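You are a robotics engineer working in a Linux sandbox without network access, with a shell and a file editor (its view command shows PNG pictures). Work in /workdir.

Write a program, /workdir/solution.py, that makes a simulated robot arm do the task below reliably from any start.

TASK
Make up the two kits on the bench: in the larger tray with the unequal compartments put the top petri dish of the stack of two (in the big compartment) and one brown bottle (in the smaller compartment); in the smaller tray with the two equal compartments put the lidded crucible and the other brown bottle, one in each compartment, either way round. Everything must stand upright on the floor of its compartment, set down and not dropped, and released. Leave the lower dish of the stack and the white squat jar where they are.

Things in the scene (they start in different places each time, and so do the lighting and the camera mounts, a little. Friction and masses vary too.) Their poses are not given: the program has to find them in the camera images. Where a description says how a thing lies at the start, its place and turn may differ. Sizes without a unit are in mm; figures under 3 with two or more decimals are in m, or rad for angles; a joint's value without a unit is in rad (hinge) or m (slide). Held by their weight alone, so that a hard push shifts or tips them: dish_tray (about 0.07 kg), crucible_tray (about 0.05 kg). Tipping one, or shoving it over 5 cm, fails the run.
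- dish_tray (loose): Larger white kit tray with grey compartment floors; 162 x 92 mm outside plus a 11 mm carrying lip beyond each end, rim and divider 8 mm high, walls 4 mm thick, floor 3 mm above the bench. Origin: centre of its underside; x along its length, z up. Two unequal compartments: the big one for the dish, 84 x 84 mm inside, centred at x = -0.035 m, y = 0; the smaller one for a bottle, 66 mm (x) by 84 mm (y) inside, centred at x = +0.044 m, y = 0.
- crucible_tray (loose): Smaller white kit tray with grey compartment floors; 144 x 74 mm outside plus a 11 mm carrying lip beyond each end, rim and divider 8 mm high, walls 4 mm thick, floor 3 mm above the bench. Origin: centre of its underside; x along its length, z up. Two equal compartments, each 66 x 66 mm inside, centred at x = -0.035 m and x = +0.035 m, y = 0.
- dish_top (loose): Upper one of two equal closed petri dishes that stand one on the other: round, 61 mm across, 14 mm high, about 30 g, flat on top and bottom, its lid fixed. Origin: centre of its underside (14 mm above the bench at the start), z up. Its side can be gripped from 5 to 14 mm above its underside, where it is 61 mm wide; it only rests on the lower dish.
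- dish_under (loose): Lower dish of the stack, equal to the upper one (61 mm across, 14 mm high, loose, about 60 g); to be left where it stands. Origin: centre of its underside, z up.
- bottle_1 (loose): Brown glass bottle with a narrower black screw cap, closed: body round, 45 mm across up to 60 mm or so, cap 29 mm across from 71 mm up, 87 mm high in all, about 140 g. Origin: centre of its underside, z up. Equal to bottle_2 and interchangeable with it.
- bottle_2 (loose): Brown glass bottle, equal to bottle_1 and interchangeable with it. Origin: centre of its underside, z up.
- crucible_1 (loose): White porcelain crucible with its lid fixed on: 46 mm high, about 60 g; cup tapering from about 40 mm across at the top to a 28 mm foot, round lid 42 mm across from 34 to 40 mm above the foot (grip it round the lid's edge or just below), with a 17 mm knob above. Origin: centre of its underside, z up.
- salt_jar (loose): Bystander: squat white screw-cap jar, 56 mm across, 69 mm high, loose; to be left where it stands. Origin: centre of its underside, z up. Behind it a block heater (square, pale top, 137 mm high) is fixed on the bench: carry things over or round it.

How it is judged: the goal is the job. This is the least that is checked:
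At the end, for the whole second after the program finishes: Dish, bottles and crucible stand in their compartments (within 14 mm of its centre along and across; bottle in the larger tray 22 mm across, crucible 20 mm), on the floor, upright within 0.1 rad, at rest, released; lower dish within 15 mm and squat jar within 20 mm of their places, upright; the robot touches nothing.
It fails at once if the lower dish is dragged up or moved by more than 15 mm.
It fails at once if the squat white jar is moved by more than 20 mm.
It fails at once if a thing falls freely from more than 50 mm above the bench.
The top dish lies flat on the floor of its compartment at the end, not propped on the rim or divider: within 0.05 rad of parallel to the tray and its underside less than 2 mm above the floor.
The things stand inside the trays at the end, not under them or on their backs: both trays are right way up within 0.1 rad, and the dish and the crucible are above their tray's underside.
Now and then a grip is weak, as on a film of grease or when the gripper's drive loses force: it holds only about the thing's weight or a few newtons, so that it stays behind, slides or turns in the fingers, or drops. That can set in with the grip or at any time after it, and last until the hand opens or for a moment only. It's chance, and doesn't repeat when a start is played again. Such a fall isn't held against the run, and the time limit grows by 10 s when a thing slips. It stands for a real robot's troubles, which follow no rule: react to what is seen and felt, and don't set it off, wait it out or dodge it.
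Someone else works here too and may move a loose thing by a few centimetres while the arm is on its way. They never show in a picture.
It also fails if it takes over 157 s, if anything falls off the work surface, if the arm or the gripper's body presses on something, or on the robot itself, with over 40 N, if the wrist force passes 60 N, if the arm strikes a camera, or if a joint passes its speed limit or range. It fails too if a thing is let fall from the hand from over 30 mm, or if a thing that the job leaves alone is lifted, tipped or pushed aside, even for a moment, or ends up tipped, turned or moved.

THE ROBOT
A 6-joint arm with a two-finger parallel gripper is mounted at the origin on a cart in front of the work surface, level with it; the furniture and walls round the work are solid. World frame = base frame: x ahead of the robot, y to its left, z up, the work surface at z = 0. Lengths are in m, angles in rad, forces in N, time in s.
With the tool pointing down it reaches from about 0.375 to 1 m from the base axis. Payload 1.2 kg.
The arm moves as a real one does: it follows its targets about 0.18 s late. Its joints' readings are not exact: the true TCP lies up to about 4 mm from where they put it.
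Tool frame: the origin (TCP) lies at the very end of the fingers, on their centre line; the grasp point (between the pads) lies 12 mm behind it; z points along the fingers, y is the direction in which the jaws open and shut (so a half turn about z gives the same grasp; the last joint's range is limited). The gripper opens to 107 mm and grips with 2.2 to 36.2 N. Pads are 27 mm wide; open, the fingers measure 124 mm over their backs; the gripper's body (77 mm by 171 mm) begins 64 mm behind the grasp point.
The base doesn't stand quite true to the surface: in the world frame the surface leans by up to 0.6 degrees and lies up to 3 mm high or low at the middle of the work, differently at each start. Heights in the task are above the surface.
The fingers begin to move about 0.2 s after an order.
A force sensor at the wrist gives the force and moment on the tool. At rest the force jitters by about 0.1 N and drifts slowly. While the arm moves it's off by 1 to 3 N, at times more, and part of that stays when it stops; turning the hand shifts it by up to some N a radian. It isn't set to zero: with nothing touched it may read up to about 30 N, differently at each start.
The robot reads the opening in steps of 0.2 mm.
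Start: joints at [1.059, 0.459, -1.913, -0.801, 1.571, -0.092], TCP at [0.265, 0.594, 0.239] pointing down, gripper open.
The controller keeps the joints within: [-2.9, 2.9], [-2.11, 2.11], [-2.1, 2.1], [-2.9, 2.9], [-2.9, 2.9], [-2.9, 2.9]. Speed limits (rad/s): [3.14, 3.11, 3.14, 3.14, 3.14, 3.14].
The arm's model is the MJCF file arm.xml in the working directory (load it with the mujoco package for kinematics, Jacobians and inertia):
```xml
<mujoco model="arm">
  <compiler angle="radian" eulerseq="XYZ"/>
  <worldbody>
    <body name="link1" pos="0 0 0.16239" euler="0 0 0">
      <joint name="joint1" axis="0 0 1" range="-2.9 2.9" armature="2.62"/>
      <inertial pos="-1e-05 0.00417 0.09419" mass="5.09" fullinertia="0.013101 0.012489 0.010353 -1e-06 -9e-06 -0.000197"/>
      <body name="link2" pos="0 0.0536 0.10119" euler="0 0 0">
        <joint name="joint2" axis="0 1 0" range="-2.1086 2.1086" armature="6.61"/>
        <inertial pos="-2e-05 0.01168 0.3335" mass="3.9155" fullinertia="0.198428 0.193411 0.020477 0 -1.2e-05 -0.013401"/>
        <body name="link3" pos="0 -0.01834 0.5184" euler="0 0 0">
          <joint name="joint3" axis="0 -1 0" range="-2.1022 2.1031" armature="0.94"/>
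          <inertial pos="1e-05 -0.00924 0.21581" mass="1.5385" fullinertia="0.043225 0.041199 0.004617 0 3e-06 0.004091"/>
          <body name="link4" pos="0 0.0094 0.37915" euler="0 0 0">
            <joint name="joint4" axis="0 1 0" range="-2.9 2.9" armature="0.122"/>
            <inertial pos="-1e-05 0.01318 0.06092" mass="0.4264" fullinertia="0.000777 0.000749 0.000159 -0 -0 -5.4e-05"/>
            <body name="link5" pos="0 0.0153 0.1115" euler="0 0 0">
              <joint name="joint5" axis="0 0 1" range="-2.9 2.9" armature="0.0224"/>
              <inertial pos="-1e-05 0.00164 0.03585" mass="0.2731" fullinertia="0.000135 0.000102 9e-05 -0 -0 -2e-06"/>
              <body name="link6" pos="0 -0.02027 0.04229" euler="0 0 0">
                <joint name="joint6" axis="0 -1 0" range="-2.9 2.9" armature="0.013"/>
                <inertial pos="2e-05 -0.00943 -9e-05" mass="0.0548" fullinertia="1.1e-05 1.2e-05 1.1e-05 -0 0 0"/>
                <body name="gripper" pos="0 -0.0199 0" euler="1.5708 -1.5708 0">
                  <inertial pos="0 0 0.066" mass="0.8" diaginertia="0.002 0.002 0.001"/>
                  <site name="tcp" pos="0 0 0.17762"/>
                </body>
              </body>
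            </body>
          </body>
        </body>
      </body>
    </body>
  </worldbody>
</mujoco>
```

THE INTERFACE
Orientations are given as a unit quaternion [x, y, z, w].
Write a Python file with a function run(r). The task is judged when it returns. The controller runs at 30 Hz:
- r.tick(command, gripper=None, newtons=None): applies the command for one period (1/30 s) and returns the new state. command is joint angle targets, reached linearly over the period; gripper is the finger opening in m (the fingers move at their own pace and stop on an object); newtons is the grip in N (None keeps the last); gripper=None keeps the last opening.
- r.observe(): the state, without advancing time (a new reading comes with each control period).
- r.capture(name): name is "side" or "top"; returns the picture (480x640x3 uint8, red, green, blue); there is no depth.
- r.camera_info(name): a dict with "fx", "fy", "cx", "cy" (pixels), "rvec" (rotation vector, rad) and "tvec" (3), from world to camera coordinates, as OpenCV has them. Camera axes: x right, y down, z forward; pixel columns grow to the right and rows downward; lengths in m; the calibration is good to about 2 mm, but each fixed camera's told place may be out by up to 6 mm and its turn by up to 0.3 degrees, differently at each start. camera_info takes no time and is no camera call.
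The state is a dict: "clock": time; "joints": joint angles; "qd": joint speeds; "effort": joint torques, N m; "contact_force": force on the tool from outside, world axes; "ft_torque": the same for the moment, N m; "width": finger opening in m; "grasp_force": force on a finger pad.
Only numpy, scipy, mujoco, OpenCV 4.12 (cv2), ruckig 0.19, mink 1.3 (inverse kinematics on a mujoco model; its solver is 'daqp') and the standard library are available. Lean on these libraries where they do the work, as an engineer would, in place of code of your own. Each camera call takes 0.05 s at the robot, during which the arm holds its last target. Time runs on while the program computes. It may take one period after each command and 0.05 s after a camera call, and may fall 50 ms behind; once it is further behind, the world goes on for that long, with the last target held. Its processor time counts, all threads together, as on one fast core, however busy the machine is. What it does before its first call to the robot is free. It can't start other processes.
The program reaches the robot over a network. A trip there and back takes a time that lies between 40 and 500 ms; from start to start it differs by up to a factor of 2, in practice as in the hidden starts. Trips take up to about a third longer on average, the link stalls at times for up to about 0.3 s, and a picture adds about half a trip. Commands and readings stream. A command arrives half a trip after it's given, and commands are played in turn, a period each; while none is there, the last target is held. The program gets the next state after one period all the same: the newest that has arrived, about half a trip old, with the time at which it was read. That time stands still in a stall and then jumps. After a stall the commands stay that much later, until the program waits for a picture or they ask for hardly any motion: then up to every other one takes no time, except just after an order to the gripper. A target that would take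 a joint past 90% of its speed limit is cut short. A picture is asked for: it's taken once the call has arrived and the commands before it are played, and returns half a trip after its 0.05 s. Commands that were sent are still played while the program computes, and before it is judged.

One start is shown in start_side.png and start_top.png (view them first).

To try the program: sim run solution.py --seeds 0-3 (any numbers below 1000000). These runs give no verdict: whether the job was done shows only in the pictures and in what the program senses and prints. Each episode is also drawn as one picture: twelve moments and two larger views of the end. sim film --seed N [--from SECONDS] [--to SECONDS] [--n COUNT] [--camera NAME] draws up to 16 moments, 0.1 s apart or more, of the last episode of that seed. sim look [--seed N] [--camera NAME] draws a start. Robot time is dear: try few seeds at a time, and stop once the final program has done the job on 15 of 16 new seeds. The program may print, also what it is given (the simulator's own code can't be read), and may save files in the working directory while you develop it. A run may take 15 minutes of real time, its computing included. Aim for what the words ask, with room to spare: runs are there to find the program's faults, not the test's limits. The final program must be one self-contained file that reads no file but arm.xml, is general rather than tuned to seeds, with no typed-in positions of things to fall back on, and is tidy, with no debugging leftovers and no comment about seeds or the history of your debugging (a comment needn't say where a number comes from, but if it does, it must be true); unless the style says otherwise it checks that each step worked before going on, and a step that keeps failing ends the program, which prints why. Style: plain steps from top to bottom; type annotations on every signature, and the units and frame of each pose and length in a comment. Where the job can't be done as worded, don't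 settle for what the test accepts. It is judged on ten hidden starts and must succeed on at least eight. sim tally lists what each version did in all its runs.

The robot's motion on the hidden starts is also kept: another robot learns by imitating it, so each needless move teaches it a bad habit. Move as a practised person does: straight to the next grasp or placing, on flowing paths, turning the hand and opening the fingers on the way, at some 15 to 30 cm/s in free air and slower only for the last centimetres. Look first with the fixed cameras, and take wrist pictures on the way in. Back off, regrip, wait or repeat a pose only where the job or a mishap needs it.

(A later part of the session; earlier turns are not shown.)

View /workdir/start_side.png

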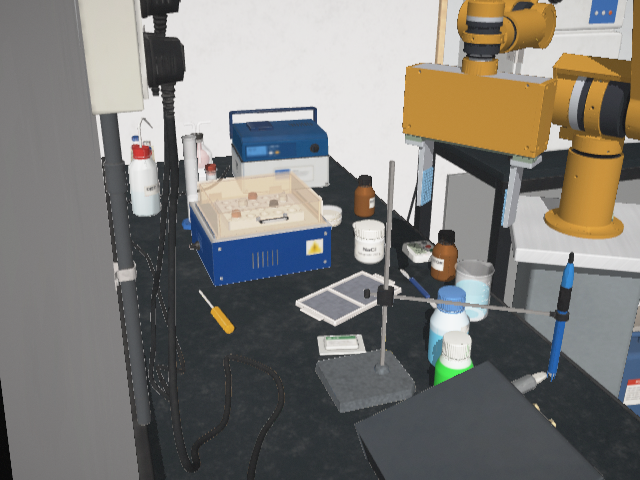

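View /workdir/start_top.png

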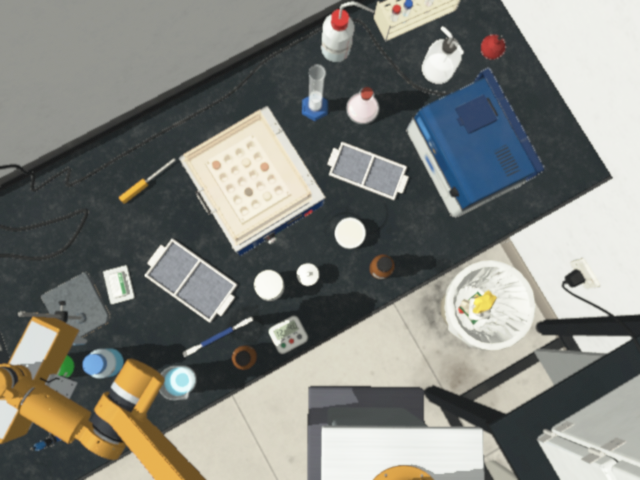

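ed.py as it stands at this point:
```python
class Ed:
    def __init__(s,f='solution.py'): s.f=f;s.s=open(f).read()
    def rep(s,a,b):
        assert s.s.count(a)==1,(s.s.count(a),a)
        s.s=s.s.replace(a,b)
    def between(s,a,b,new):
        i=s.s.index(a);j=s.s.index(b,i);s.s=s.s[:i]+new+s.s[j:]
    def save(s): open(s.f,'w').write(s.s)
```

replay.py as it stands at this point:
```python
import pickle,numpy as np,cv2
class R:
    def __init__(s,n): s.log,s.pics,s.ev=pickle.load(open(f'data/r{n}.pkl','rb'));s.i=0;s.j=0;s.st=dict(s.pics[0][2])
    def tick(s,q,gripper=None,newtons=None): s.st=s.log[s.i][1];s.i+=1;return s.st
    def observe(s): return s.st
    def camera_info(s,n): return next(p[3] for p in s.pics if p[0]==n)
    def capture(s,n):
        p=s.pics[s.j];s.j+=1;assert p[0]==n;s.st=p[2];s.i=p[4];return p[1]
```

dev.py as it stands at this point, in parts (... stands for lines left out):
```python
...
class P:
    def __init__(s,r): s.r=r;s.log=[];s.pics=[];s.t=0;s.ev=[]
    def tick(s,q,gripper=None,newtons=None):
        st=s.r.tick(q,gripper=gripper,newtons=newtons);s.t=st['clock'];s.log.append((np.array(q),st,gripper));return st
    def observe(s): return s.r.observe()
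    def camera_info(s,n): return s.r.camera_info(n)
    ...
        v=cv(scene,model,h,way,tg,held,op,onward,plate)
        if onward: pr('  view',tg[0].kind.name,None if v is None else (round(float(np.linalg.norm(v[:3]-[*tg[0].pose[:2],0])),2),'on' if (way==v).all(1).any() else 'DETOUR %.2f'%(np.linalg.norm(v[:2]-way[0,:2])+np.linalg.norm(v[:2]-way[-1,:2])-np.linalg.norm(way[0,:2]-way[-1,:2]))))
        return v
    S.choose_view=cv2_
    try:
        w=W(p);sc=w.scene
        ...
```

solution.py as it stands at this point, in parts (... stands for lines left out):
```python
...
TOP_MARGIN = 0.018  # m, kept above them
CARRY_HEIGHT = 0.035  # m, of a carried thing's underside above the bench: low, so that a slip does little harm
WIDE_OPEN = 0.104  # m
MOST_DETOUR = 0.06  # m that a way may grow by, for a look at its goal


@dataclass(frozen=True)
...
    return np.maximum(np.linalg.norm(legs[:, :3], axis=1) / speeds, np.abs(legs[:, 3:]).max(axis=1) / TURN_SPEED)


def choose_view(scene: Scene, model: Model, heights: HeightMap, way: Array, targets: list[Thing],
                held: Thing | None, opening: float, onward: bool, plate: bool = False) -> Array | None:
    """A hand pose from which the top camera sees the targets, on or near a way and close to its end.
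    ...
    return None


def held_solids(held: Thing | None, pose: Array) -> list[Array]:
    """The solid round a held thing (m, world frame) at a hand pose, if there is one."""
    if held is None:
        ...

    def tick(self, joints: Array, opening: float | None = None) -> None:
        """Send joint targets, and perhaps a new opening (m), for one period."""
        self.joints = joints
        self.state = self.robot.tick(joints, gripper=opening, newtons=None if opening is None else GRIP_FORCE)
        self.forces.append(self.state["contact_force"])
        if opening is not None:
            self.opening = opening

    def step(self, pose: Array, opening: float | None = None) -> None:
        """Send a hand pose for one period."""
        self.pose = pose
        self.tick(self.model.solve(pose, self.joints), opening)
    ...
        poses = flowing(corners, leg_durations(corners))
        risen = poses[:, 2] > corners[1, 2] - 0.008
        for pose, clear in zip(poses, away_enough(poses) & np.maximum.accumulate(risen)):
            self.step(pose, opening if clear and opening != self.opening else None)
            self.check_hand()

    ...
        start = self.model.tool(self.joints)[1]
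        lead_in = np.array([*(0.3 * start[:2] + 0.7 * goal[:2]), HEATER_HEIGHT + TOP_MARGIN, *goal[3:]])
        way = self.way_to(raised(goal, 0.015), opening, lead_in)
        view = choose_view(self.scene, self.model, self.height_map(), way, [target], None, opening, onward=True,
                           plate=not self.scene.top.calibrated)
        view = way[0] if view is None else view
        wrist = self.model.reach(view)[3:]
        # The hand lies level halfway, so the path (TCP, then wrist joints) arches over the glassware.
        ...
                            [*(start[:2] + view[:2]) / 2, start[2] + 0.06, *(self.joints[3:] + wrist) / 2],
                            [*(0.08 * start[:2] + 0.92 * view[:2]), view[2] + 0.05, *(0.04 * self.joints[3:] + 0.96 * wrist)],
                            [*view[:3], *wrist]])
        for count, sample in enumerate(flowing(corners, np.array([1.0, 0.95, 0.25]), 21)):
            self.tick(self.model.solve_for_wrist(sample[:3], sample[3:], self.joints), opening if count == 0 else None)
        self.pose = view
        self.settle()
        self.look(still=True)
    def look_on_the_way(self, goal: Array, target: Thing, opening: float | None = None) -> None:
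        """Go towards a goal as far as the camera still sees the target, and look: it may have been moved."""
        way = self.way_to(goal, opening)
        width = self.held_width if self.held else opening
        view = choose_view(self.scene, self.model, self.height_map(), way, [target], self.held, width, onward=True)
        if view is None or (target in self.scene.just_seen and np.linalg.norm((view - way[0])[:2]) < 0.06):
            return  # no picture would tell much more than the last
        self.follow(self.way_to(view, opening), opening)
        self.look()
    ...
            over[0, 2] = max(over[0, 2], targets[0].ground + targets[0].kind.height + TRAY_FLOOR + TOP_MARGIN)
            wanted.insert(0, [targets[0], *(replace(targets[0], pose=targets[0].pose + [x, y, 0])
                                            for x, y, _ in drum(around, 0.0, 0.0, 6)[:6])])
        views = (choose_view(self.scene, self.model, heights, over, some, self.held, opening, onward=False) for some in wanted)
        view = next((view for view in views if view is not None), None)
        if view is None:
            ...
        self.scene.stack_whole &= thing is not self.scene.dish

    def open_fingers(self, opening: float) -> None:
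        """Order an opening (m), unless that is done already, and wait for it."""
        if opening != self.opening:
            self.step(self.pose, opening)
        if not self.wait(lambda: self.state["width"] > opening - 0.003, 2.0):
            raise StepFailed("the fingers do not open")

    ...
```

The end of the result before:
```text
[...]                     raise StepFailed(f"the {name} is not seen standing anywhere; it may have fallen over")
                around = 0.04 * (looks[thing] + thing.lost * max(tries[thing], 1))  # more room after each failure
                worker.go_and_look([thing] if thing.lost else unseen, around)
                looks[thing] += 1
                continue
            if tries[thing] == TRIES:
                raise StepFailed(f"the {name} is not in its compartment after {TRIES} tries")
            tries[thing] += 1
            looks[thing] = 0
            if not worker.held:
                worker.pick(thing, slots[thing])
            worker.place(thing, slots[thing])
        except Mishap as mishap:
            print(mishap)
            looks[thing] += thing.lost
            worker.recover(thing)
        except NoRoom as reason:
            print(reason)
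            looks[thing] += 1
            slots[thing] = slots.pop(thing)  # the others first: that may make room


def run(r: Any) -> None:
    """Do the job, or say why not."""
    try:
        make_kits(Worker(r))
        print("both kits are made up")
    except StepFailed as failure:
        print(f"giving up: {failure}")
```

```bash
cd /workdir; python - <<'E'
from ed import *
e=Ed()
e.between("def choose_view","def held_solids",'''def choose_view(heights: HeightMap, model: Model, way: Array, targets: list[Thing], held: Thing | None,
                opening: float, detour: float | None = None, plate: bool = False) -> Array | None:
    """A hand pose from which the top camera sees the targets, on or near a way and close to its end.

    opening: of the jaws (m). detour: how much longer (m) the way may get; None if the hand need not go on
    to its end. plate: whether the plate on the hand must show too.
    """
    scene, start, end = heights.scene, way[0], way[-1]
    ring = np.array([end + [radius * np.cos(a), radius * np.sin(a), 0, 0, 0]
                     for radius in (0.06, 0.1, 0.15, 0.22, 0.3) for a in np.arange(12) * np.pi / 6])
    ring[:, 3] += np.arctan2(ring[:, 1], ring[:, 0]) - np.arctan2(end[1], end[0])
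    rise = (heights.overlap(ring, hand_points(opening), load_points(held)) + TOP_MARGIN).clip(0)
    ring[:, 2] += rise
    to_start, to_end = (np.linalg.norm((ring - pose)[:, :3], axis=1) for pose in (start, end))
    extra = to_start + rise
    if detour is not None:
        extra += to_end - np.linalg.norm((end - start)[:3])
        extra[extra > detour] = np.inf
    if held:
        extra[~scene.over_bench(ring)] = np.inf
    views = np.vstack([way[::2], ring])
    costs = np.append(np.linalg.norm((way[::2] - end)[:, :3], axis=1), to_end + 0.05 + 2 * extra)
    outlines = [(outline_from_above(scene.top, target), scene.hidden_for(target, np.zeros(PICTURE_SIZE, bool)),
                 0.3 if target.kind.compartments else 0.55) for target in targets]
    for view in views[np.argsort(costs)][:np.isfinite(costs).sum()]:
        joints = model.reach(view)
        if joints is None:
            continue
        arm = scene.top.cover(model.arm_solids(joints), 3)
        hidden = arm | scene.top.cover(model.hand_solids(joints, opening) + held_solids(held, view), 3)
        if any(visible_share(outline, hidden | others) < least * visible_share(outline, others)
               for outline, others, least in outlines):
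            continue
        rotation, position = hand_frame(view)
        if not plate or visible_share(scene.top.outline(HAND_PLATE @ rotation.T + position), arm) > 0.25:
            return view
    return None


''')
e.rep("MOST_DETOUR = 0.06  # m that a way may grow by, for a look at its goal\n","SMALL_DETOUR = 0.06  # m that a way may grow by, for a look at its goal\nLARGE_DETOUR = 0.25  # m, if the work cannot go on without that look\n")
e.between("        view = choose_view(self.scene, self.model, self.height_map(), way, [target], None","        view = way[0] if",'''        blind = not self.scene.top.calibrated
        view = choose_view(self.height_map(), self.model, way, [target], None, opening,
                           LARGE_DETOUR if blind else SMALL_DETOUR, plate=blind)
''')
e.between("        width = self.held_width if self.held else opening\n","            return  # no picture",'''        fresh = target in self.scene.just_seen
        # A wrong place to grip shows in the jaws' width; a wrong place to set down would not be felt.
        view = choose_view(self.height_map(), self.model, way, [target], self.held, opening or self.held_width,
                           LARGE_DETOUR if self.held and not fresh else SMALL_DETOUR)
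        if view is None or (fresh and np.linalg.norm((view - way[0])[:2]) < 0.06):
''')
e.rep("choose_view(self.scene, self.model, heights, over, some, self.held, opening, onward=False)","choose_view(heights, self.model, over, some, self.held, opening)")
e.rep('''        for count, sample in enumerate(flowing(corners, np.array([1.0, 0.95, 0.25]), 21)):
            self.tick(self.model.solve_for_wrist(sample[:3], sample[3:], self.joints), opening if count == 0 else None)
''','''        for sample in flowing(corners, np.array([1.0, 0.95, 0.25]), 21):
            self.tick(self.model.solve_for_wrist(sample[:3], sample[3:], self.joints), opening)
''')
e.rep('''        self.joints = joints
        self.state = self.robot.tick(joints, gripper=opening, newtons=None if opening is None else GRIP_FORCE)
        self.forces.append(self.state["contact_force"])
        if opening is not None:
            self.opening = opening
''','''        self.joints = joints
        if opening is None or opening == self.opening:
            self.state = self.robot.tick(joints)
        else:
            self.opening = opening
            self.state = self.robot.tick(joints, gripper=opening, newtons=GRIP_FORCE)
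        self.forces.append(self.state["contact_force"])
''')
e.rep("opening if clear and opening != self.opening else None","opening if clear else None")
e.rep('''(m), unless that is done already, and wait for it."""
        if opening != self.opening:
            self.step(self.pose, opening)
''','''(m) and wait for it."""
        self.step(self.pose, opening)
''')
e.save()
d=Ed('dev.py')
d.between("    def cv2_","    S.choose_view=","""    def cv2_(h,model,way,tg,held,op,detour=None,plate=False):
        v=cv(h,model,way,tg,held,op,detour,plate)
        if detour: pr('  view',tg[0].kind.name,None if v is None else (round(float(np.linalg.norm(v[:3]-[*tg[0].pose[:2],0])),2),'on' if (way==v).all(1).any() else 'DETOUR %.2f'%(np.linalg.norm(v[:2]-way[0,:2])+np.linalg.norm(v[:2]-way[-1,:2])-np.linalg.norm(way[0,:2]-way[-1,:2]))))
        return v
""")
d.save()
s=open('dev.py').read()
s=s.replace("        st=s.r.tick(q","""        w=getattr(s,'w',None)
        if w and w.held and not w.held.seen and w.held.kind.name not in s.done and w.opening==0:
            s.n+=1
            if s.n==s.when: gripper=w.held_width+.004;builtins.print('FORCED DROP',s.t,w.pose)
            if s.n==s.when+5: gripper=0.;s.done.add(w.held.kind.name);s.n=0
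        st=s.r.tick(q""").replace("w=W(p);","S.CARRY_HEIGHT=.027;p.done=set();p.n=0;p.when=17;w=W(p);p.w=w;").replace("data/r{","data/x{")
open('drop.py','w').write(s)
E
python - <<'E'
from replay import *
import solution as S
m=S.Model()
for n,t in(('0.20369',13.2),('0.20997',7.9),('0.21710',2.8),('0.20138',2.8),('0.21752',3.8),('0.18741',2.8),('0.16359',5.3)):
    r=R(n);w=S.Worker(r);l=min(r.log,key=lambda l:abs(l[1]['clock']-t));print(round(np.linalg.norm(m.tool(l[1]['joints'])[1]-[*w.scene.dish_tray.pose[:2],0]),2),end=' ')
E
sim run drop.py --seeds 24-26 | grep -v "view.*'on'"
```

```text
0.2 0.19 0.28 0.28 0.22 0.28 0.29 seed 24: ran (46.82 s, 0.68 s of it while the program computed)
  peaks (forces smoothed over 0.04 s; joint_speed as a share of its limit): {'wrist_N': 10.95, 'joint_speed': 0.5}; upsets: ['dish_tray was moved 35 mm at 2.9 s']
  printed:
      4.3 the dish tray has moved by 35 mm
      6.3 picked bottle [0.5044 0.1809 0.0775 0.3445 0.18  ] w 0.0285 open 0.104
      6.3   view dish tray (0.11, 'DETOUR 0.04')
    FORCED DROP 6.8833 [0.4823 0.2058 0.126  0.3536 0.18  ]
      7.5 the bottle slipped
     11.0 picked bottle [0.4596 0.2262 0.0781 0.8374 0.18  ] w 0.0285 open 0.104
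     14.4   down dz mm 1.3 peak z 0.166 [0.4911 0.4978 0.0829 0.7913 0.18  ]
     19.0 picked bottle [0.4279 0.0779 0.0767 0.75   0.    ] w 0.0285 open 0.104
     19.0   view crucible tray (0.12, 'DETOUR 0.02')
     22.3   down dz mm 1.4 peak z 0.105 [0.6369 0.0739 0.0803 0.6851 0.    ]
     22.9   view crucible None
     25.4 picked crucible [0.4403 0.1545 0.0273 0.7174 0.    ] w 0.0403 open 0.104
     25.4   view crucible tray (0.1, 'DETOUR 0.02')
    FORCED DROP 25.975 [0.4627 0.1209 0.0539 0.6925 0.    ]
     26.6 the crucible slipped
     30.2 picked crucible [0.4753 0.1022 0.027  0.5917 0.    ] w 0.0405 open 0.104
     30.2   view crucible tray (0.1, 'DETOUR 0.02')
     33.0   down dz mm 0.3 peak z 0.054 [0.5848 0.0281 0.0302 0.6176 0.    ]
     33.5   view dish None
     35.6 picked dish [ 0.4561 -0.0055  0.0236  0.7479  0.    ] w 0.0601 open 0.104
    FORCED DROP 36.0833 [0.4386 0.0453 0.0534 0.8627 0.    ]
     36.1 the dish slipped
     39.6 picked dish [ 0.455  -0.0044  0.0236  0.5603  0.    ] w 0.0601 open 0.104
     43.6   down dz mm 0.4 peak z 0.099 [0.4492 0.4317 0.0164 1.7143 0.    ]
     45.4 DONE
     45.4 plane [4.061  8.1047 0.2613] final [('bottle', [-1.0, 0.7]), ('bottle', [0.1, 0.1]), ('crucible', [0.4, 0.1]), ('dish', [-0.1, 0.3])]
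    weak [(6.3, 8.4), (36.0, 2.2)]
    log 0.21538
seed 25: ran (14.91 s, 0.47 s of it while the program computed)
  peaks (forces smoothed over 0.04 s; joint_speed as a share of its limit): {'wrist_N': 1.49, 'joint_speed': 0.5}
  printed:
      6.3 picked bottle [0.4146 0.2559 0.0755 0.5542 0.18  ] w 0.0287 open 0.104
    FORCED DROP 6.8583 [0.4212 0.2923 0.1042 0.5586 0.18  ]
      7.8 the bottle slipped
     13.5 FAILED the bottle is not seen standing anywhere; it may have fallen over
     13.5 plane [-1.3987  0.8185  3.961 ] final []
    weak [(6.3, 9.0)]
    log 0.17246
seed 26: ran (16.76 s, 0.65 s of it while the program computed)
  peaks (forces smoothed over 0.04 s; joint_speed as a share of its limit): {'wrist_N': 29.95, 'joint_speed': 0.5}
  printed:
      6.7 picked bottle [0.4201 0.3193 0.073  0.6517 0.18  ] w 0.0285 open 0.104
      6.7   view crucible tray (0.11, 'DETOUR 0.01')
    FORCED DROP 7.2 [0.4452 0.3475 0.1011 0.6621 0.18  ]
      7.9 the bottle slipped
      9.6 the crucible tray has moved by 15 mm
     15.0 the hand ran into something
     15.3 FAILED the bottle is not seen standing anywhere; it may have fallen over
     15.3 plane [ 0.8325 -5.065   1.8604] final []
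    weak []
    log 0.19874
seed 24 drawn, picture: /workdir/pics/film_46_24.png
seed 25 drawn, picture: /workdir/pics/film_46_25.png
seed 26 drawn, picture: /workdir/pics/film_46_26.png
3 run
```

View /workdir/pics/film_46_25.png

View /workdir/pics/film_46_26.png

```bash
cd /workdir && cat solution.py | head -520
```

```bash
cd /workdir && tail -n +521 solution.py | head -330
```

```bash
cd /workdir && tail -n +851 solution.py; cat dev.py drop.py
```

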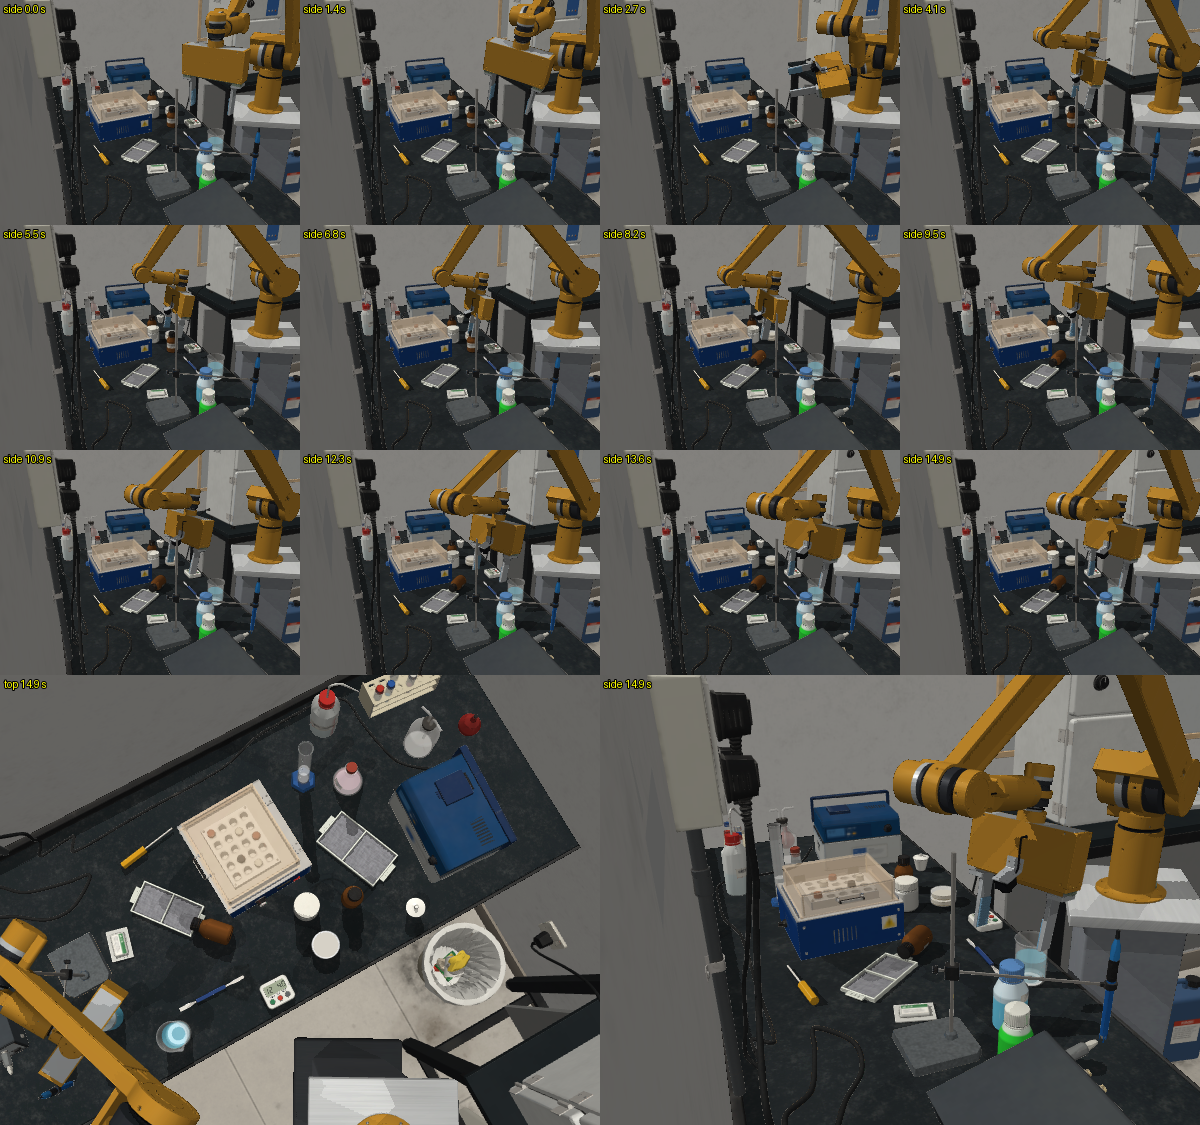

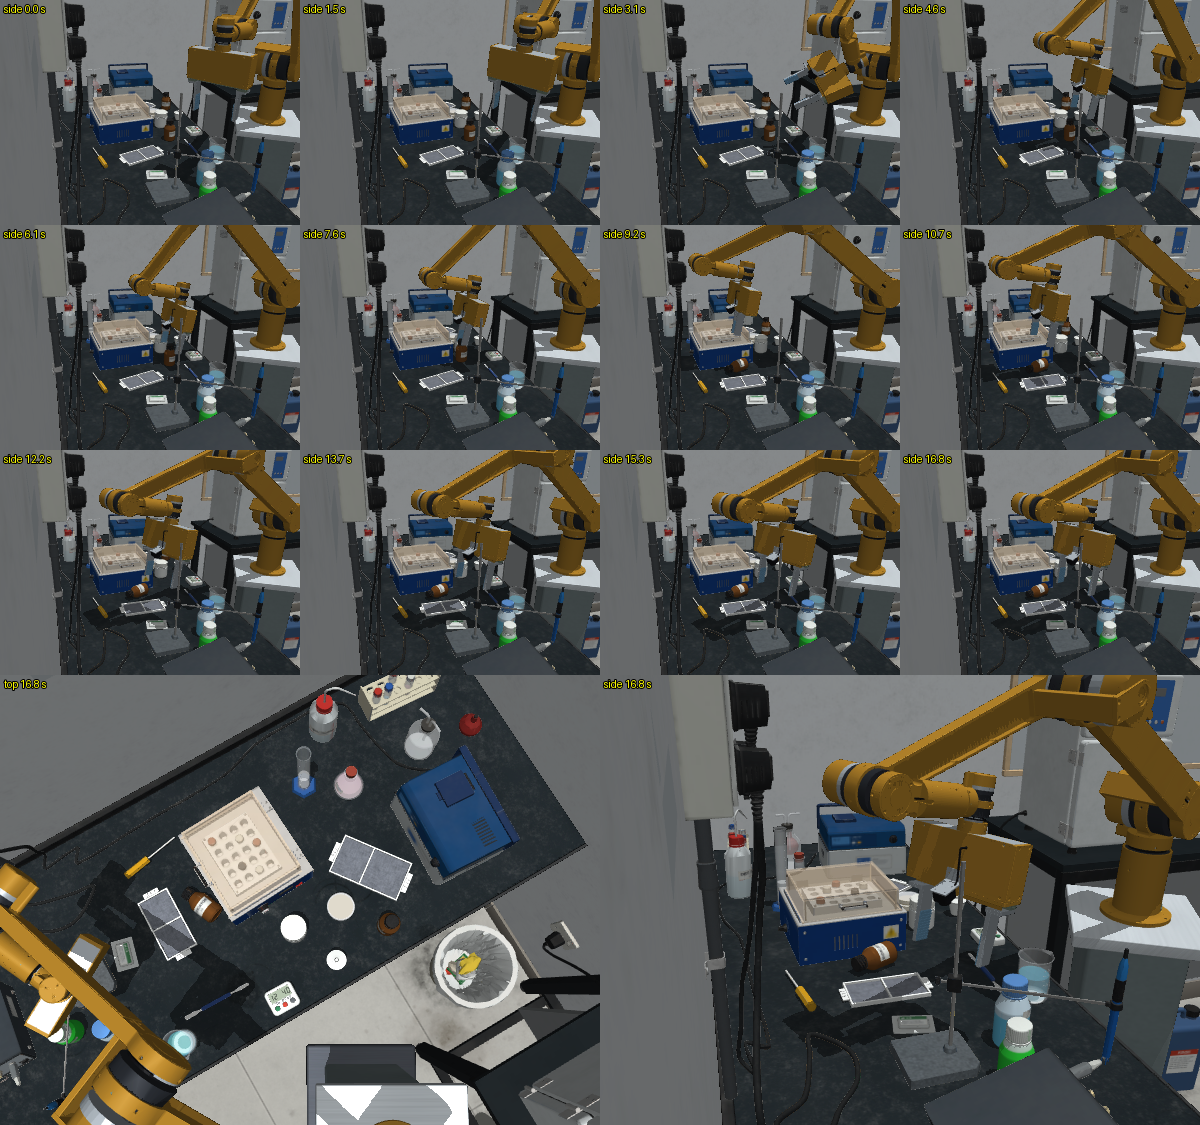

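```text
"""Make up two kits: a petri dish and a bottle in one tray, a crucible and a bottle in the other.

Units are m, rad, N and s throughout. Unless a comment says otherwise, positions are in the world
frame (x ahead of the robot, y left, z up) and heights of things are above the bench.

A hand pose is the array [x, y, z, heading, lean]: the TCP in the world frame, the azimuth of the
tool's -x axis, and the angle by which the fingers lean from straight down towards that azimuth.
The jaws then open along a level line at right angles to the heading.
"""
import itertools
from collections import Counter, deque
from dataclasses import dataclass, replace
from typing import Any, Callable

import cv2
import mink
import mujoco
import numpy as np
from scipy.ndimage import convolve1d, map_coordinates
from scipy.spatial.transform import Rotation

Array = np.ndarray


class StepFailed(Exception):
    """A step could not be done; the message says why."""


class Mishap(Exception):
    """Something went wrong that another try may put right; the message says what."""


class NoRoom(Exception):
    """The hand cannot get at a thing as matters stand; the message says why."""


# ---------------------------------------------------------------- shapes


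def box(low: tuple[float, ...], high: tuple[float, ...]) -> Array:
    """Corners (m) of a box between two opposite corners."""
    return np.array(list(itertools.product(*zip(low, high))))


def drum(radius: float, z0: float, z1: float, count: int = 32) -> Array:
    """Points (m) on both rims of a cylinder about the z axis."""
    turn = np.arange(count) * 2 * np.pi / count
    return np.array([[radius * np.cos(a), radius * np.sin(a), z] for z in (z0, z1) for a in turn])


def lattice(low: tuple[float, ...], high: tuple[float, ...], counts: tuple[int, ...]) -> Array:
    """Evenly spread points (m) in a box."""
    return np.array(list(itertools.product(*map(np.linspace, low, high, counts))))


def planar(points: Array, pose: Array) -> Array:
    """Points (m, own frame) of something at pose [x, y, yaw], in the world frame."""
    return Rotation.from_euler("z", pose[2]).apply(points) + [pose[0], pose[1], 0.0]


def wrap(angle: float) -> float:
    """The same angle (rad) between -pi and pi."""
    return (angle + np.pi) % (2 * np.pi) - np.pi


@dataclass(frozen=True, eq=False)
class Kind:
    """What is known of a sort of thing. Lengths in m, in its own frame (centre of its underside)."""

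    name: str
    colour: str  # the picture channel in which it stands out from the bench
    shape: Array  # convex solid that gives its outline in a picture
    radius: float  # half its width
    height: float
    grip_height: float = 0.0  # of the fingertips
    grip_width: float = 0.0  # that the jaws read on it
    release: float = 0.0  # opening of the jaws to let it go
    leans: tuple[float, ...] = ()  # rad, with which the hand may hold it
    compartments: tuple[tuple[float, float, float], ...] = ()  # centre x, half length, half width


# A bottle is held by its cap and the crucible by its lid: each hangs upright, and one that stays
# behind in a weak grip is clear of the fingers before they move sideways.
BOTTLE = Kind("bottle", "brown", drum(0.021, 0.002, 0.058), 0.0225, 0.087,
              grip_height=0.074, grip_width=0.0285, release=0.050, leans=(0.0, 0.18, 0.35, 0.5))
CRUCIBLE = Kind("crucible", "white", drum(0.021, 0.034, 0.038), 0.021, 0.046,
                grip_height=0.024, grip_width=0.040, release=0.060, leans=(0.0, 0.18, 0.35))
DISH = Kind("dish", "white", drum(0.0305, 0.0, 0.014), 0.0305, 0.014,
            grip_height=0.0075, grip_width=0.060, release=0.066, leans=(0.0, 0.12, 0.24))
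JAR = Kind("jar", "white", drum(0.028, 0.0, 0.069), 0.028, 0.069)
DISH_TRAY = Kind("dish tray", "white", box((-0.081, -0.046, 0), (0.081, 0.046, 0.008)), 0.046, 0.008,
                 compartments=((-0.035, 0.042, 0.042), (0.044, 0.033, 0.042)))
CRUCIBLE_TRAY = Kind("crucible tray", "white", box((-0.072, -0.037, 0), (0.072, 0.037, 0.008)), 0.037, 0.008,
                     compartments=((-0.035, 0.033, 0.033), (0.035, 0.033, 0.033)))
BOTTLE_CAP = drum(0.0145, 0.071, 0.087)  # m, bottle frame
BOTTLE_SHOULDER = 0.068  # m, above which a bottle is hardly wider than its cap
TRAY_FLOOR = 0.003  # m above the bench
TRAY_LIP = 0.011  # m beyond each end
HEATER_HEIGHT = 0.137  # m above the bench
WORK_RADII = (0.33, 0.76)  # m from the base axis: where the hand can take or set down a thing

# The hand, in the tool frame (m). The white plate on its back shows where it truly is in a picture.
HAND_BODY = box((-0.0215, -0.085, -0.1775), (0.0215, 0.085, -0.095))
HAND_PLATE = box((-0.0206, -0.080, -0.1775), (0.0206, 0.080, -0.1775))
HAND_BRACKET = box((-0.058, -0.016, -0.125), (-0.020, 0.016, -0.076))
FINGER_HALF_WIDTH = 0.0135
FINGER_THICKNESS = 0.0085
FINGER_LENGTH = 0.076

# Convex solids round the arm's parts (m, in the frames of the named bodies): what can hide things.
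ARM_SOLIDS = (
    ("link2", box((-0.035, -0.015, 0.0), (0.035, 0.035, 0.518))),
    ("link3", drum(0.060, -0.058, 0.118, 12)[:, [0, 2, 1]]),
    ("link3", box((-0.024, -0.054, 0.0), (0.024, -0.020, 0.379))),
    ("link4", drum(0.034, -0.092, 0.038, 12)[:, [0, 2, 1]]),
    ("link4", drum(0.028, 0.0, 0.178, 12) + [0.0, 0.015, 0.0]),
    ("gripper", drum(0.025, -0.065, 0.005, 12)),
)


@dataclass(eq=False)
class Thing:
    """A loose thing, as last seen."""

    kind: Kind
    pose: Array  # [x, y, yaw], world frame
    base: float = 0.0  # m, its underside above the bench
    ground: float = 0.0  # m, world z of the bench under it
    seen: bool = True  # whether a picture has shown it since it was last handled
    lost: bool = False  # whether it is known not to be at its pose

    @property
    def underside(self) -> float:
        """World z (m) of its underside."""
        return self.ground + self.base

    @property
    def mark(self) -> Array:
        """Centre of its upper outline (m, world frame)."""
        return np.array([*self.pose[:2], self.underside + self.kind.shape[:, 2].max()])

    def solid(self, shape: Array | None = None) -> Array:
        """Its shape, or another one given in its own frame, in the world frame (m)."""
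        return planar((self.kind.shape if shape is None else shape) + [0, 0, self.underside], self.pose)

    def bulk(self) -> Array:
        """A convex solid round all of it (m, world frame)."""
        if self.kind.compartments:
            return self.solid(self.kind.shape + np.sign(self.kind.shape) * [TRAY_LIP, 0, 0])
        return self.solid(drum(self.kind.radius, 0.0, self.kind.height, 16))

    def local(self, points: Array) -> Array:
        """x and y (m) in its own frame of points given in the world frame."""
        cos, sin = np.cos(self.pose[2]), np.sin(self.pose[2])
        return (points[..., :2] - self.pose[:2]) @ np.array([[cos, -sin], [sin, cos]])

    def covers(self, point: Array) -> bool:
        """Whether a point (m, world frame) is over it."""
        if self.kind.compartments:
            return bool(np.all(np.abs(self.local(point)) < self.kind.shape.max(axis=0)[:2]))
        return bool(np.linalg.norm(self.local(point)) < self.kind.radius)

    def distance(self, other: "Thing") -> float:
        """Between the centres, along the bench (m)."""
        return float(np.linalg.norm(self.pose[:2] - other.pose[:2]))


# ---------------------------------------------------------------- the arm's model


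def hand_frame(pose: Array) -> tuple[Array, Array]:
    """Rotation matrices and positions (m) of the tool in the world, for one or many hand poses."""
    angles = np.stack([pose[..., 3], np.pi - pose[..., 4]], axis=-1)
    return Rotation.from_euler("ZY", angles).as_matrix(), pose[..., :3]


def finger_boxes(opening: float) -> list[Array]:
    """Corners of both fingers (m, tool frame) at an opening (m)."""
    return [box((-FINGER_HALF_WIDTH, side * opening / 2, -FINGER_LENGTH),
                (FINGER_HALF_WIDTH, side * (opening / 2 + FINGER_THICKNESS), 0.0)) for side in (-1, 1)]


class Model:
    """Kinematics of the arm."""

    LIMITS = np.array([2.85, 2.06, 2.07, 2.84, 2.85, 2.84])  # rad, a little inside the controller's

    def __init__(self) -> None:
        self.config = mink.Configuration(mujoco.MjModel.from_xml_path("arm.xml"))
        self.task = mink.FrameTask("tcp", "site", position_cost=1.0, orientation_cost=0.3)
        self.point_task = mink.FrameTask("tcp", "site", position_cost=1.0, orientation_cost=0.0)
        self.wrist_task = mink.PostureTask(self.config.model, cost=[0, 0, 0, 1.0, 1.0, 1.0])

    def tool(self, joints: Array) -> tuple[Array, Array]:
        """Rotation matrix and position (m) of the tool in the world."""
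        self.config.update(joints)
        site = self.config.data.site("tcp")
        return site.xmat.reshape(3, 3).copy(), site.xpos.copy()

    def solve(self, pose: Array, guess: Array, rounds: int = 2) -> Array:
        """Joint angles near the guess for a hand pose."""
        rotation, position = hand_frame(pose)
        self.task.set_target(mink.SE3.from_rotation_and_translation(mink.SO3.from_matrix(rotation), position))
        self.config.update(guess)
        for _ in range(rounds):
            self.config.integrate_inplace(mink.solve_ik(self.config, [self.task], 1.0, "daqp", 1e-6, limits=[]), 1.0)
        return self.config.q.copy()

    def solve_for_wrist(self, position: Array, wrist: Array, guess: Array) -> Array:
        """Joint angles near the guess that put the TCP at a position (m) with the last three joints given (rad)."""
        self.point_task.set_target(mink.SE3.from_translation(position))
        self.wrist_task.set_target(np.concatenate([guess[:3], wrist]))
        self.config.update(guess)
        for _ in range(3):
            velocity = mink.solve_ik(self.config, [self.point_task, self.wrist_task], 1.0, "daqp", 1e-6)
            self.config.integrate_inplace(velocity, 1.0)
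        return self.config.q.copy()

    def reach(self, pose: Array) -> Array | None:
        """Joint angles for a hand pose with the wrist turned back towards the base; None if out of reach.

        With the wrist pointing outwards, as at the start, the elbow's range keeps the hand beyond 0.61 m.
        """
        azimuth = np.arctan2(pose[1], pose[0])
        joints = self.solve(pose, np.array([azimuth, 0.9, -1.4, 2.2, -np.pi / 2, azimuth - pose[3]]), 4)
        reached = np.linalg.norm(self.task.compute_error(self.config)) < 0.001
        return joints if reached and np.all(np.abs(joints) < self.LIMITS) and joints[2] < -0.5 else None

    def arm_solids(self, joints: Array) -> list[Array]:
        """Solids round the arm without its hand (m, world frame)."""
        self.config.update(joints)
        bodies = [(self.config.data.body(name), points) for name, points in ARM_SOLIDS]
        return [points @ body.xmat.reshape(3, 3).T + body.xpos for body, points in bodies]

    def hand_solids(self, joints: Array, opening: float) -> list[Array]:
        """Solids round the hand (m, world frame)."""
        rotation, position = self.tool(joints)
        return [points @ rotation.T + position for points in (HAND_BODY, HAND_BRACKET, *finger_boxes(opening))]


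# ---------------------------------------------------------------- cameras and outlines

PICTURE_SIZE = (480, 640)  # rows, columns


@dataclass
class Outline:
    """Samples of a solid's silhouette."""

    points: Array  # m, world frame
    pixels: Array
    normals: Array  # in the picture, from where the channel is high to where it is low

    def __getitem__(self, keep: Array) -> "Outline":
        return Outline(self.points[keep], self.pixels[keep], self.normals[keep])

    def __add__(self, other: "Outline") -> "Outline":
        return Outline(*(np.concatenate(pair) for pair in zip(vars(self).values(), vars(other).values())))

    def __len__(self) -> int:
        return len(self.points)


class Camera:
    """A fixed camera. Its told pose is corrected so that it sees the hand where the joints put it."""

    DOUBT = np.array([0.003] * 3 + [0.004] * 3)  # of the told turn (rad) and place (m)

    def __init__(self, info: dict[str, Any]) -> None:
        self.focal = np.array([info["fx"], info["fy"]])
        self.middle = np.array([info["cx"], info["cy"]])
        self.told = cv2.Rodrigues(np.asarray(info["rvec"], float))[0], np.asarray(info["tvec"], float)
        self.rotation, self.shift = self.told  # world to camera
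        self.correction = np.zeros(6)  # turn (rad) and shift (m) in the camera frame
        self.calibrated = False
        self.doubt_again()

    def doubt_again(self) -> None:
        """Trust the present pose no more than the told one."""
        self.information = np.diag(self.DOUBT ** -2.0)

    def project(self, points: Array) -> Array:
        """Pixels of points (m, world frame)."""
        local = points @ self.rotation.T + self.shift
        return local[..., :2] / local[..., 2:] * self.focal + self.middle

    def unproject(self, pixels: Array, z: float) -> Array:
        """Points (m, world frame) at height z that show at the pixels."""
        flat = (pixels - self.middle) / self.focal
        rays = np.concatenate([flat, np.ones_like(flat[..., :1])], axis=-1) @ self.rotation
        centre = -self.shift @ self.rotation
        return centre + rays * (z - centre[2]) / rays[..., 2:]

    def slopes(self, outline: Outline, motions: list[Array]) -> Array:
        """Pixels that each sample moves along its normal, per unit of each motion (m, world frame)."""
        step = 1e-4
        return np.stack([((self.project(outline.points + step * motion) - outline.pixels) * outline.normals).sum(1)
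                         for motion in motions], axis=1) / step

    def own_slopes(self, outline: Outline) -> Array:
        """As slopes, for the six terms of the camera's correction."""
        local = outline.points @ self.rotation.T + self.shift
        turns = [np.cross(axis, local) @ self.rotation for axis in np.eye(3)]
        return self.slopes(outline, turns + list(self.rotation))

    def correct(self, step: Array) -> None:
        """Add a turn (rad) and a shift (m), both in the camera frame, to the correction."""
        self.correction = self.correction + step
        turn = Rotation.from_rotvec(self.correction[:3]).as_matrix()
        self.rotation, self.shift = turn @ self.told[0], turn @ self.told[1] + self.correction[3:]

    def outline(self, solid: Array) -> Outline:
        """Silhouette of a convex solid (m, world frame), sampled every two or three pixels."""
        corners = solid[cv2.convexHull(self.project(solid).astype(np.float32), returnPoints=False).ravel()]
        sides = np.roll(corners, -1, axis=0) - corners
        along = self.project(corners + sides) - self.project(corners)
        lengths = np.linalg.norm(along, axis=1)
        counts = np.maximum(1, lengths // 2).astype(int)
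        side = np.repeat(np.arange(len(corners)), counts)
        shares = np.concatenate([(np.arange(n) + 0.5) / n for n in counts])
        points = corners[side] + sides[side] * shares[:, None]
        return Outline(points, self.project(points), (along[:, ::-1] * [1, -1] / lengths[:, None])[side])

    def cover(self, solids: list[Array], margin: int = 2) -> Array:
        """Mask of the pixels that convex solids (m, world frame) cover, widened by a margin in pixels."""
        mask = np.zeros(PICTURE_SIZE, np.uint8)
        for solid in solids:
            hull = cv2.convexHull(np.round(self.project(solid)).astype(np.int32))
            cv2.fillConvexPoly(mask, hull, 1)
            cv2.polylines(mask, [hull], True, 1, 2 * margin + 1)
        return mask > 0


def in_view(pixels: Array, hidden: Array) -> Array:
    """Which pixels lie in the picture and outside the mask of what is hidden."""
    column, row = np.round(pixels).astype(int).T
    inside = (column > 5) & (column < PICTURE_SIZE[1] - 6) & (row > 5) & (row < PICTURE_SIZE[0] - 6)
    return inside & ~hidden[row.clip(0, PICTURE_SIZE[0] - 1), column.clip(0, PICTURE_SIZE[1] - 1)]


class Picture:
    """One picture, as channels in which white and brown (or orange) things stand out."""

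    LEAST_EDGE = {"white": 12.0, "brown": 2.5}  # levels per pixel; half a shadowed thing's edge or less

    def __init__(self, camera: Camera, rgb: Array, hidden: Array) -> None:
        self.camera, self.rgb, self.hidden = camera, rgb, hidden
        red, green, blue = cv2.split(rgb.astype(np.float32))
        self.channels = {"white": np.minimum(np.minimum(red, green), blue), "brown": red - blue}

    def edges(self, outline: Outline, colour: str, reach: float) -> tuple[Outline, Array]:
        """The samples with an edge within reach (pixels), and how far along the normal it lies."""
        steps = np.arange(-reach - 1.0, reach + 1.01, 0.5)
        lines = outline.pixels[:, None] + outline.normals[:, None] * steps[:, None]
        values = map_coordinates(self.channels[colour], [lines[..., 1], lines[..., 0]], order=1, mode="nearest")
        fall = values[:, :-2] - values[:, 2:]
        rows, best = np.arange(len(fall)), fall[:, 1:-1].argmax(axis=1) + 1
        before, peak, after = (fall[rows, best + k] for k in (-1, 0, 1))
        offsets = steps[best + 1] + 0.25 * (after - before) / np.maximum(2 * peak - before - after, 1e-6)
        found = (peak > self.LEAST_EDGE[colour]) & (peak >= np.maximum(before, after))
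        return outline[found], offsets[found]


def robust_step(slopes: Array, offsets: Array, prior: Array, pull: Array | float = 0.0,
                scale: float = 0.5) -> tuple[Array, Array]:
    """Least squares step that shrugs off stray edges, and the samples' weights.

    prior is the information already held and pull its gradient; scale is the edges' noise in pixels.
    """
    weights = np.ones(len(offsets))
    for tolerance in (2.0, 1.2, 0.8, 0.6, 0.6):  # pixels
        weighted = slopes.T * weights / scale ** 2
        step = np.linalg.solve(weighted @ slopes + prior, weighted @ offsets + pull)
        weights = 1 / (1 + ((offsets - slopes @ step) / tolerance) ** 2)
    return step, weights


def outline_from_above(camera: Camera, thing: Thing) -> Outline:
    """The edges of a thing that show clearly in the top picture."""
    outline = camera.outline(thing.solid())
    if thing.kind.compartments:  # a lip covers the middle of each end
        lips = camera.outline(thing.bulk())
        return (outline[np.abs(thing.local(outline.points)[:, 1]) > 0.6 * thing.kind.radius]
                + lips[np.abs(thing.local(lips.points)[:, 1]) < 0.4 * thing.kind.radius])
    top, foot = outline.points.copy(), outline.points.copy()
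    top[:, 2] = thing.mark[2]
    if thing.kind is DISH:
        foot[:, 2] = thing.ground  # it may stand on its twin
    clear = ((camera.project(foot) - camera.project(top)) * outline.normals).sum(axis=1) < 0.8  # no shaded wall shows
    if thing.kind is not BOTTLE:
        return outline[clear]
    cap = camera.outline(thing.solid(BOTTLE_CAP))
    cap.normals = -cap.normals  # dark inside, brown outside
    opposite = (cap.normals @ outline.normals.T).argmin(axis=0)
    glass = ((outline.pixels - cap.pixels[opposite]) * outline.normals).sum(axis=1) > 2.0  # shows beside the cap
    return outline[clear & glass] + cap[glass[(cap.normals @ outline.normals.T).argmin(axis=1)]]


def least_share(some: Array, normals: Array) -> float:
    """The share that some of an outline's normals have of all, in the direction in which that is least.

    A plain count would be fooled by a tray that has slid lengthwise: its long sides still fit.
    """
    return float(np.linalg.eigvals(np.linalg.solve(normals.T @ normals + 0.1 * np.eye(2), some.T @ some)).real.min())


def fit(picture: Picture, thing: Thing) -> tuple[Thing, float]:
    """The thing slid onto the nearby edges of a top picture, and the least share of its visible outline that fits."""
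    camera, colour = picture.camera, thing.kind.colour
    for reach in (3.5, 2.0, 1.5):
        outline = outline_from_above(camera, thing)
        outline = outline[in_view(outline.pixels, picture.hidden)]
        found, offsets = picture.edges(outline, colour, reach)
        swing = np.cross([0, 0, 1.0], found.points - [*thing.pose[:2], 0]) * bool(thing.kind.compartments)
        slopes = camera.slopes(found, [np.eye(3)[0], np.eye(3)[1], swing])
        step, weights = robust_step(slopes, offsets, np.diag(np.array([0.002, 0.002, 0.02]) ** -2.0))
        thing = replace(thing, pose=thing.pose + step)
    return thing, least_share(found.normals[weights > 0.3], outline.normals)


def visible_share(outline: Outline, hidden: Array) -> float:
    """The least share of an outline that is in view."""
    return least_share(outline.normals[in_view(outline.pixels, hidden)], outline.normals)


def search(picture: Picture, thing: Thing, span: float, yaws: Array, count: int) -> list[tuple[Thing, float]]:
    """Fits of a thing at the best few places within span (m) of where it is, best first."""
    camera, halved = picture.camera, cv2.pyrDown(picture.channels[thing.kind.colour])
    gradient = np.stack([cv2.Sobel(halved, cv2.CV_32F, *order, scale=-1 / 8) for order in ((1, 0), (0, 1))])
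    gradient *= ~picture.hidden[::2, ::2] / (np.hypot(*gradient) + 2 * Picture.LEAST_EDGE[thing.kind.colour])
    centre = camera.project(thing.mark)
    half = int(np.linalg.norm(camera.project(thing.mark + [0, span, 0]) - centre) / 2)
    pad = half + 40
    gradient = np.pad(gradient, ((0, 0), (pad, pad), (pad, pad)))
    scores = np.zeros((len(yaws), 2 * half + 1, 2 * half + 1), np.float32)
    for score, yaw in zip(scores, yaws):
        outline = outline_from_above(camera, replace(thing, pose=np.array([*thing.pose[:2], yaw])))
        outline = outline[::max(1, len(outline) // 24)]
        for (column, row), normal in zip(np.round(outline.pixels / 2).astype(int) + 40, outline.normals.tolist()):
            window = gradient[:, row:row + 2 * half + 1, column:column + 2 * half + 1]
            score += window[0] * (normal[0] / len(outline)) + window[1] * (normal[1] / len(outline))
    places = camera.unproject(centre + 2 * (np.mgrid[-half:half + 1, -half:half + 1].T), thing.mark[2])[..., :2]
    radii = np.linalg.norm(places, axis=-1)
    best = np.where((radii > WORK_RADII[0]) & (radii < WORK_RADII[1]), scores.max(axis=0), np.float32(-1))
    fits = []
    for _ in range(count):
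        row, column = np.unravel_index(best.argmax(), best.shape)
        pose = np.array([*places[row, column], yaws[scores[:, row, column].argmax()]])
        fits.append(fit(picture, replace(thing, pose=pose)))
        cv2.circle(best, (int(column), int(row)), 8, -1.0, -1)
    return sorted(fits, key=lambda pair: -pair[1])


def calibrate(picture: Picture, rotation: Array, position: Array, from_above: bool) -> bool:
    """Correct a camera by the hand, which stands still at the given tool pose. False if too little of it shows."""
    camera = picture.camera
    start = camera.correction
    for reach in (4.0, 2.0) if camera.calibrated else (9.0, 4.0, 2.0):
        outline = camera.outline((HAND_PLATE if from_above else HAND_BODY) @ rotation.T + position)
        if not from_above:  # the top edges are white, not orange
            outline = outline[(outline.points - position) @ rotation[:, 2] > HAND_BODY[0, 2] + 0.005]
        outline = outline[in_view(outline.pixels, picture.hidden)]
        found, offsets = picture.edges(outline, "white" if from_above else "brown", reach)
        slopes = camera.own_slopes(found)
        step, weights = robust_step(slopes, offsets, camera.information,
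                                    camera.information @ (start - camera.correction), scale=1.5)
        camera.correct(step)
    normals = found.normals[weights > 0.4]
    if len(normals) < 0.45 * len(outline) or np.linalg.eigvalsh(normals.T @ normals)[0] < 4:
        camera.correct(start - camera.correction)
        return False
    camera.information = camera.information + (slopes.T * weights) @ slopes / 1.5 ** 2
    camera.calibrated = True
    return True


def bench_plane(picture: Picture, things: list[Thing]) -> Array:
    """[a, b, c] of the bench surface z = a x + b y + c, from how high white things stand in the side picture."""
    camera = picture.camera
    middle = np.mean([thing.pose[:2] for thing in things], axis=0)
    hidden = {thing: picture.hidden | camera.cover([other.bulk() for other in things if other.pose[1] > thing.pose[1]])
              for thing in things if thing.kind.colour == "white"}
    prior = np.diag(np.array([0.005, 0.005, 0.004]) ** -2.0)
    plane = np.zeros(3)  # two slopes, and the height at the middle
    for reach in (4.5, 2.0):
        slopes, misses = [], []
        for thing, mask in hidden.items():
            outline = camera.outline(replace(thing, ground=np.append(thing.pose[:2] - middle, 1.0) @ plane).solid())
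            downward = np.abs(outline.normals[:, 1]) if thing.kind.compartments else -outline.normals[:, 1]
            found, offsets = picture.edges(outline[in_view(outline.pixels, mask) & (downward > 0.7)], "white", reach)
            where = np.column_stack([found.points[:, :2] - middle, np.ones(len(found))])
            slopes.append(camera.slopes(found, [np.eye(3)[2]]) * where)
            misses.append(offsets)
        plane = plane + robust_step(np.concatenate(slopes), np.concatenate(misses), prior, -prior @ plane, 1.0)[0]
    return np.append(plane[:2], plane[2] - plane[:2] @ middle)


# ---------------------------------------------------------------- the scene

GOOD_FIT = 0.7  # share of the visible outline on edges, above which a thing is where it was
POOR_FIT = 0.45  # and below which it is not
ENOUGH_IN_VIEW = 0.22  # share of an outline from which a thing can be located


def find_best(picture: Picture, kind: Kind, count: int) -> list[Thing]:
    """The things of a kind anywhere within reach in a top picture."""
    centre = picture.camera.unproject(picture.camera.middle, 0.0)
    guess = Thing(kind, np.array([*centre[:2], 0.0]))
    yaws = np.arange(0.0, np.pi, 0.1) if kind.compartments else np.zeros(1)
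    fits = search(picture, guess, 0.45, yaws, count + 3)[:count]
    if fits[-1][1] < POOR_FIT:
        raise StepFailed(f"the top picture does not show {count} {kind.name}")
    return [thing for thing, _ in fits]


def tell_dish_from_jar(picture: Picture) -> tuple[Thing, Thing]:
    """The top dish and the jar. Both are white discs from above, but the dish's is the wider."""
    centre = picture.camera.unproject(picture.camera.middle, 0.0)
    guess = Thing(DISH, np.array([*centre[:2], 0.0]), DISH.height)
    discs = []
```

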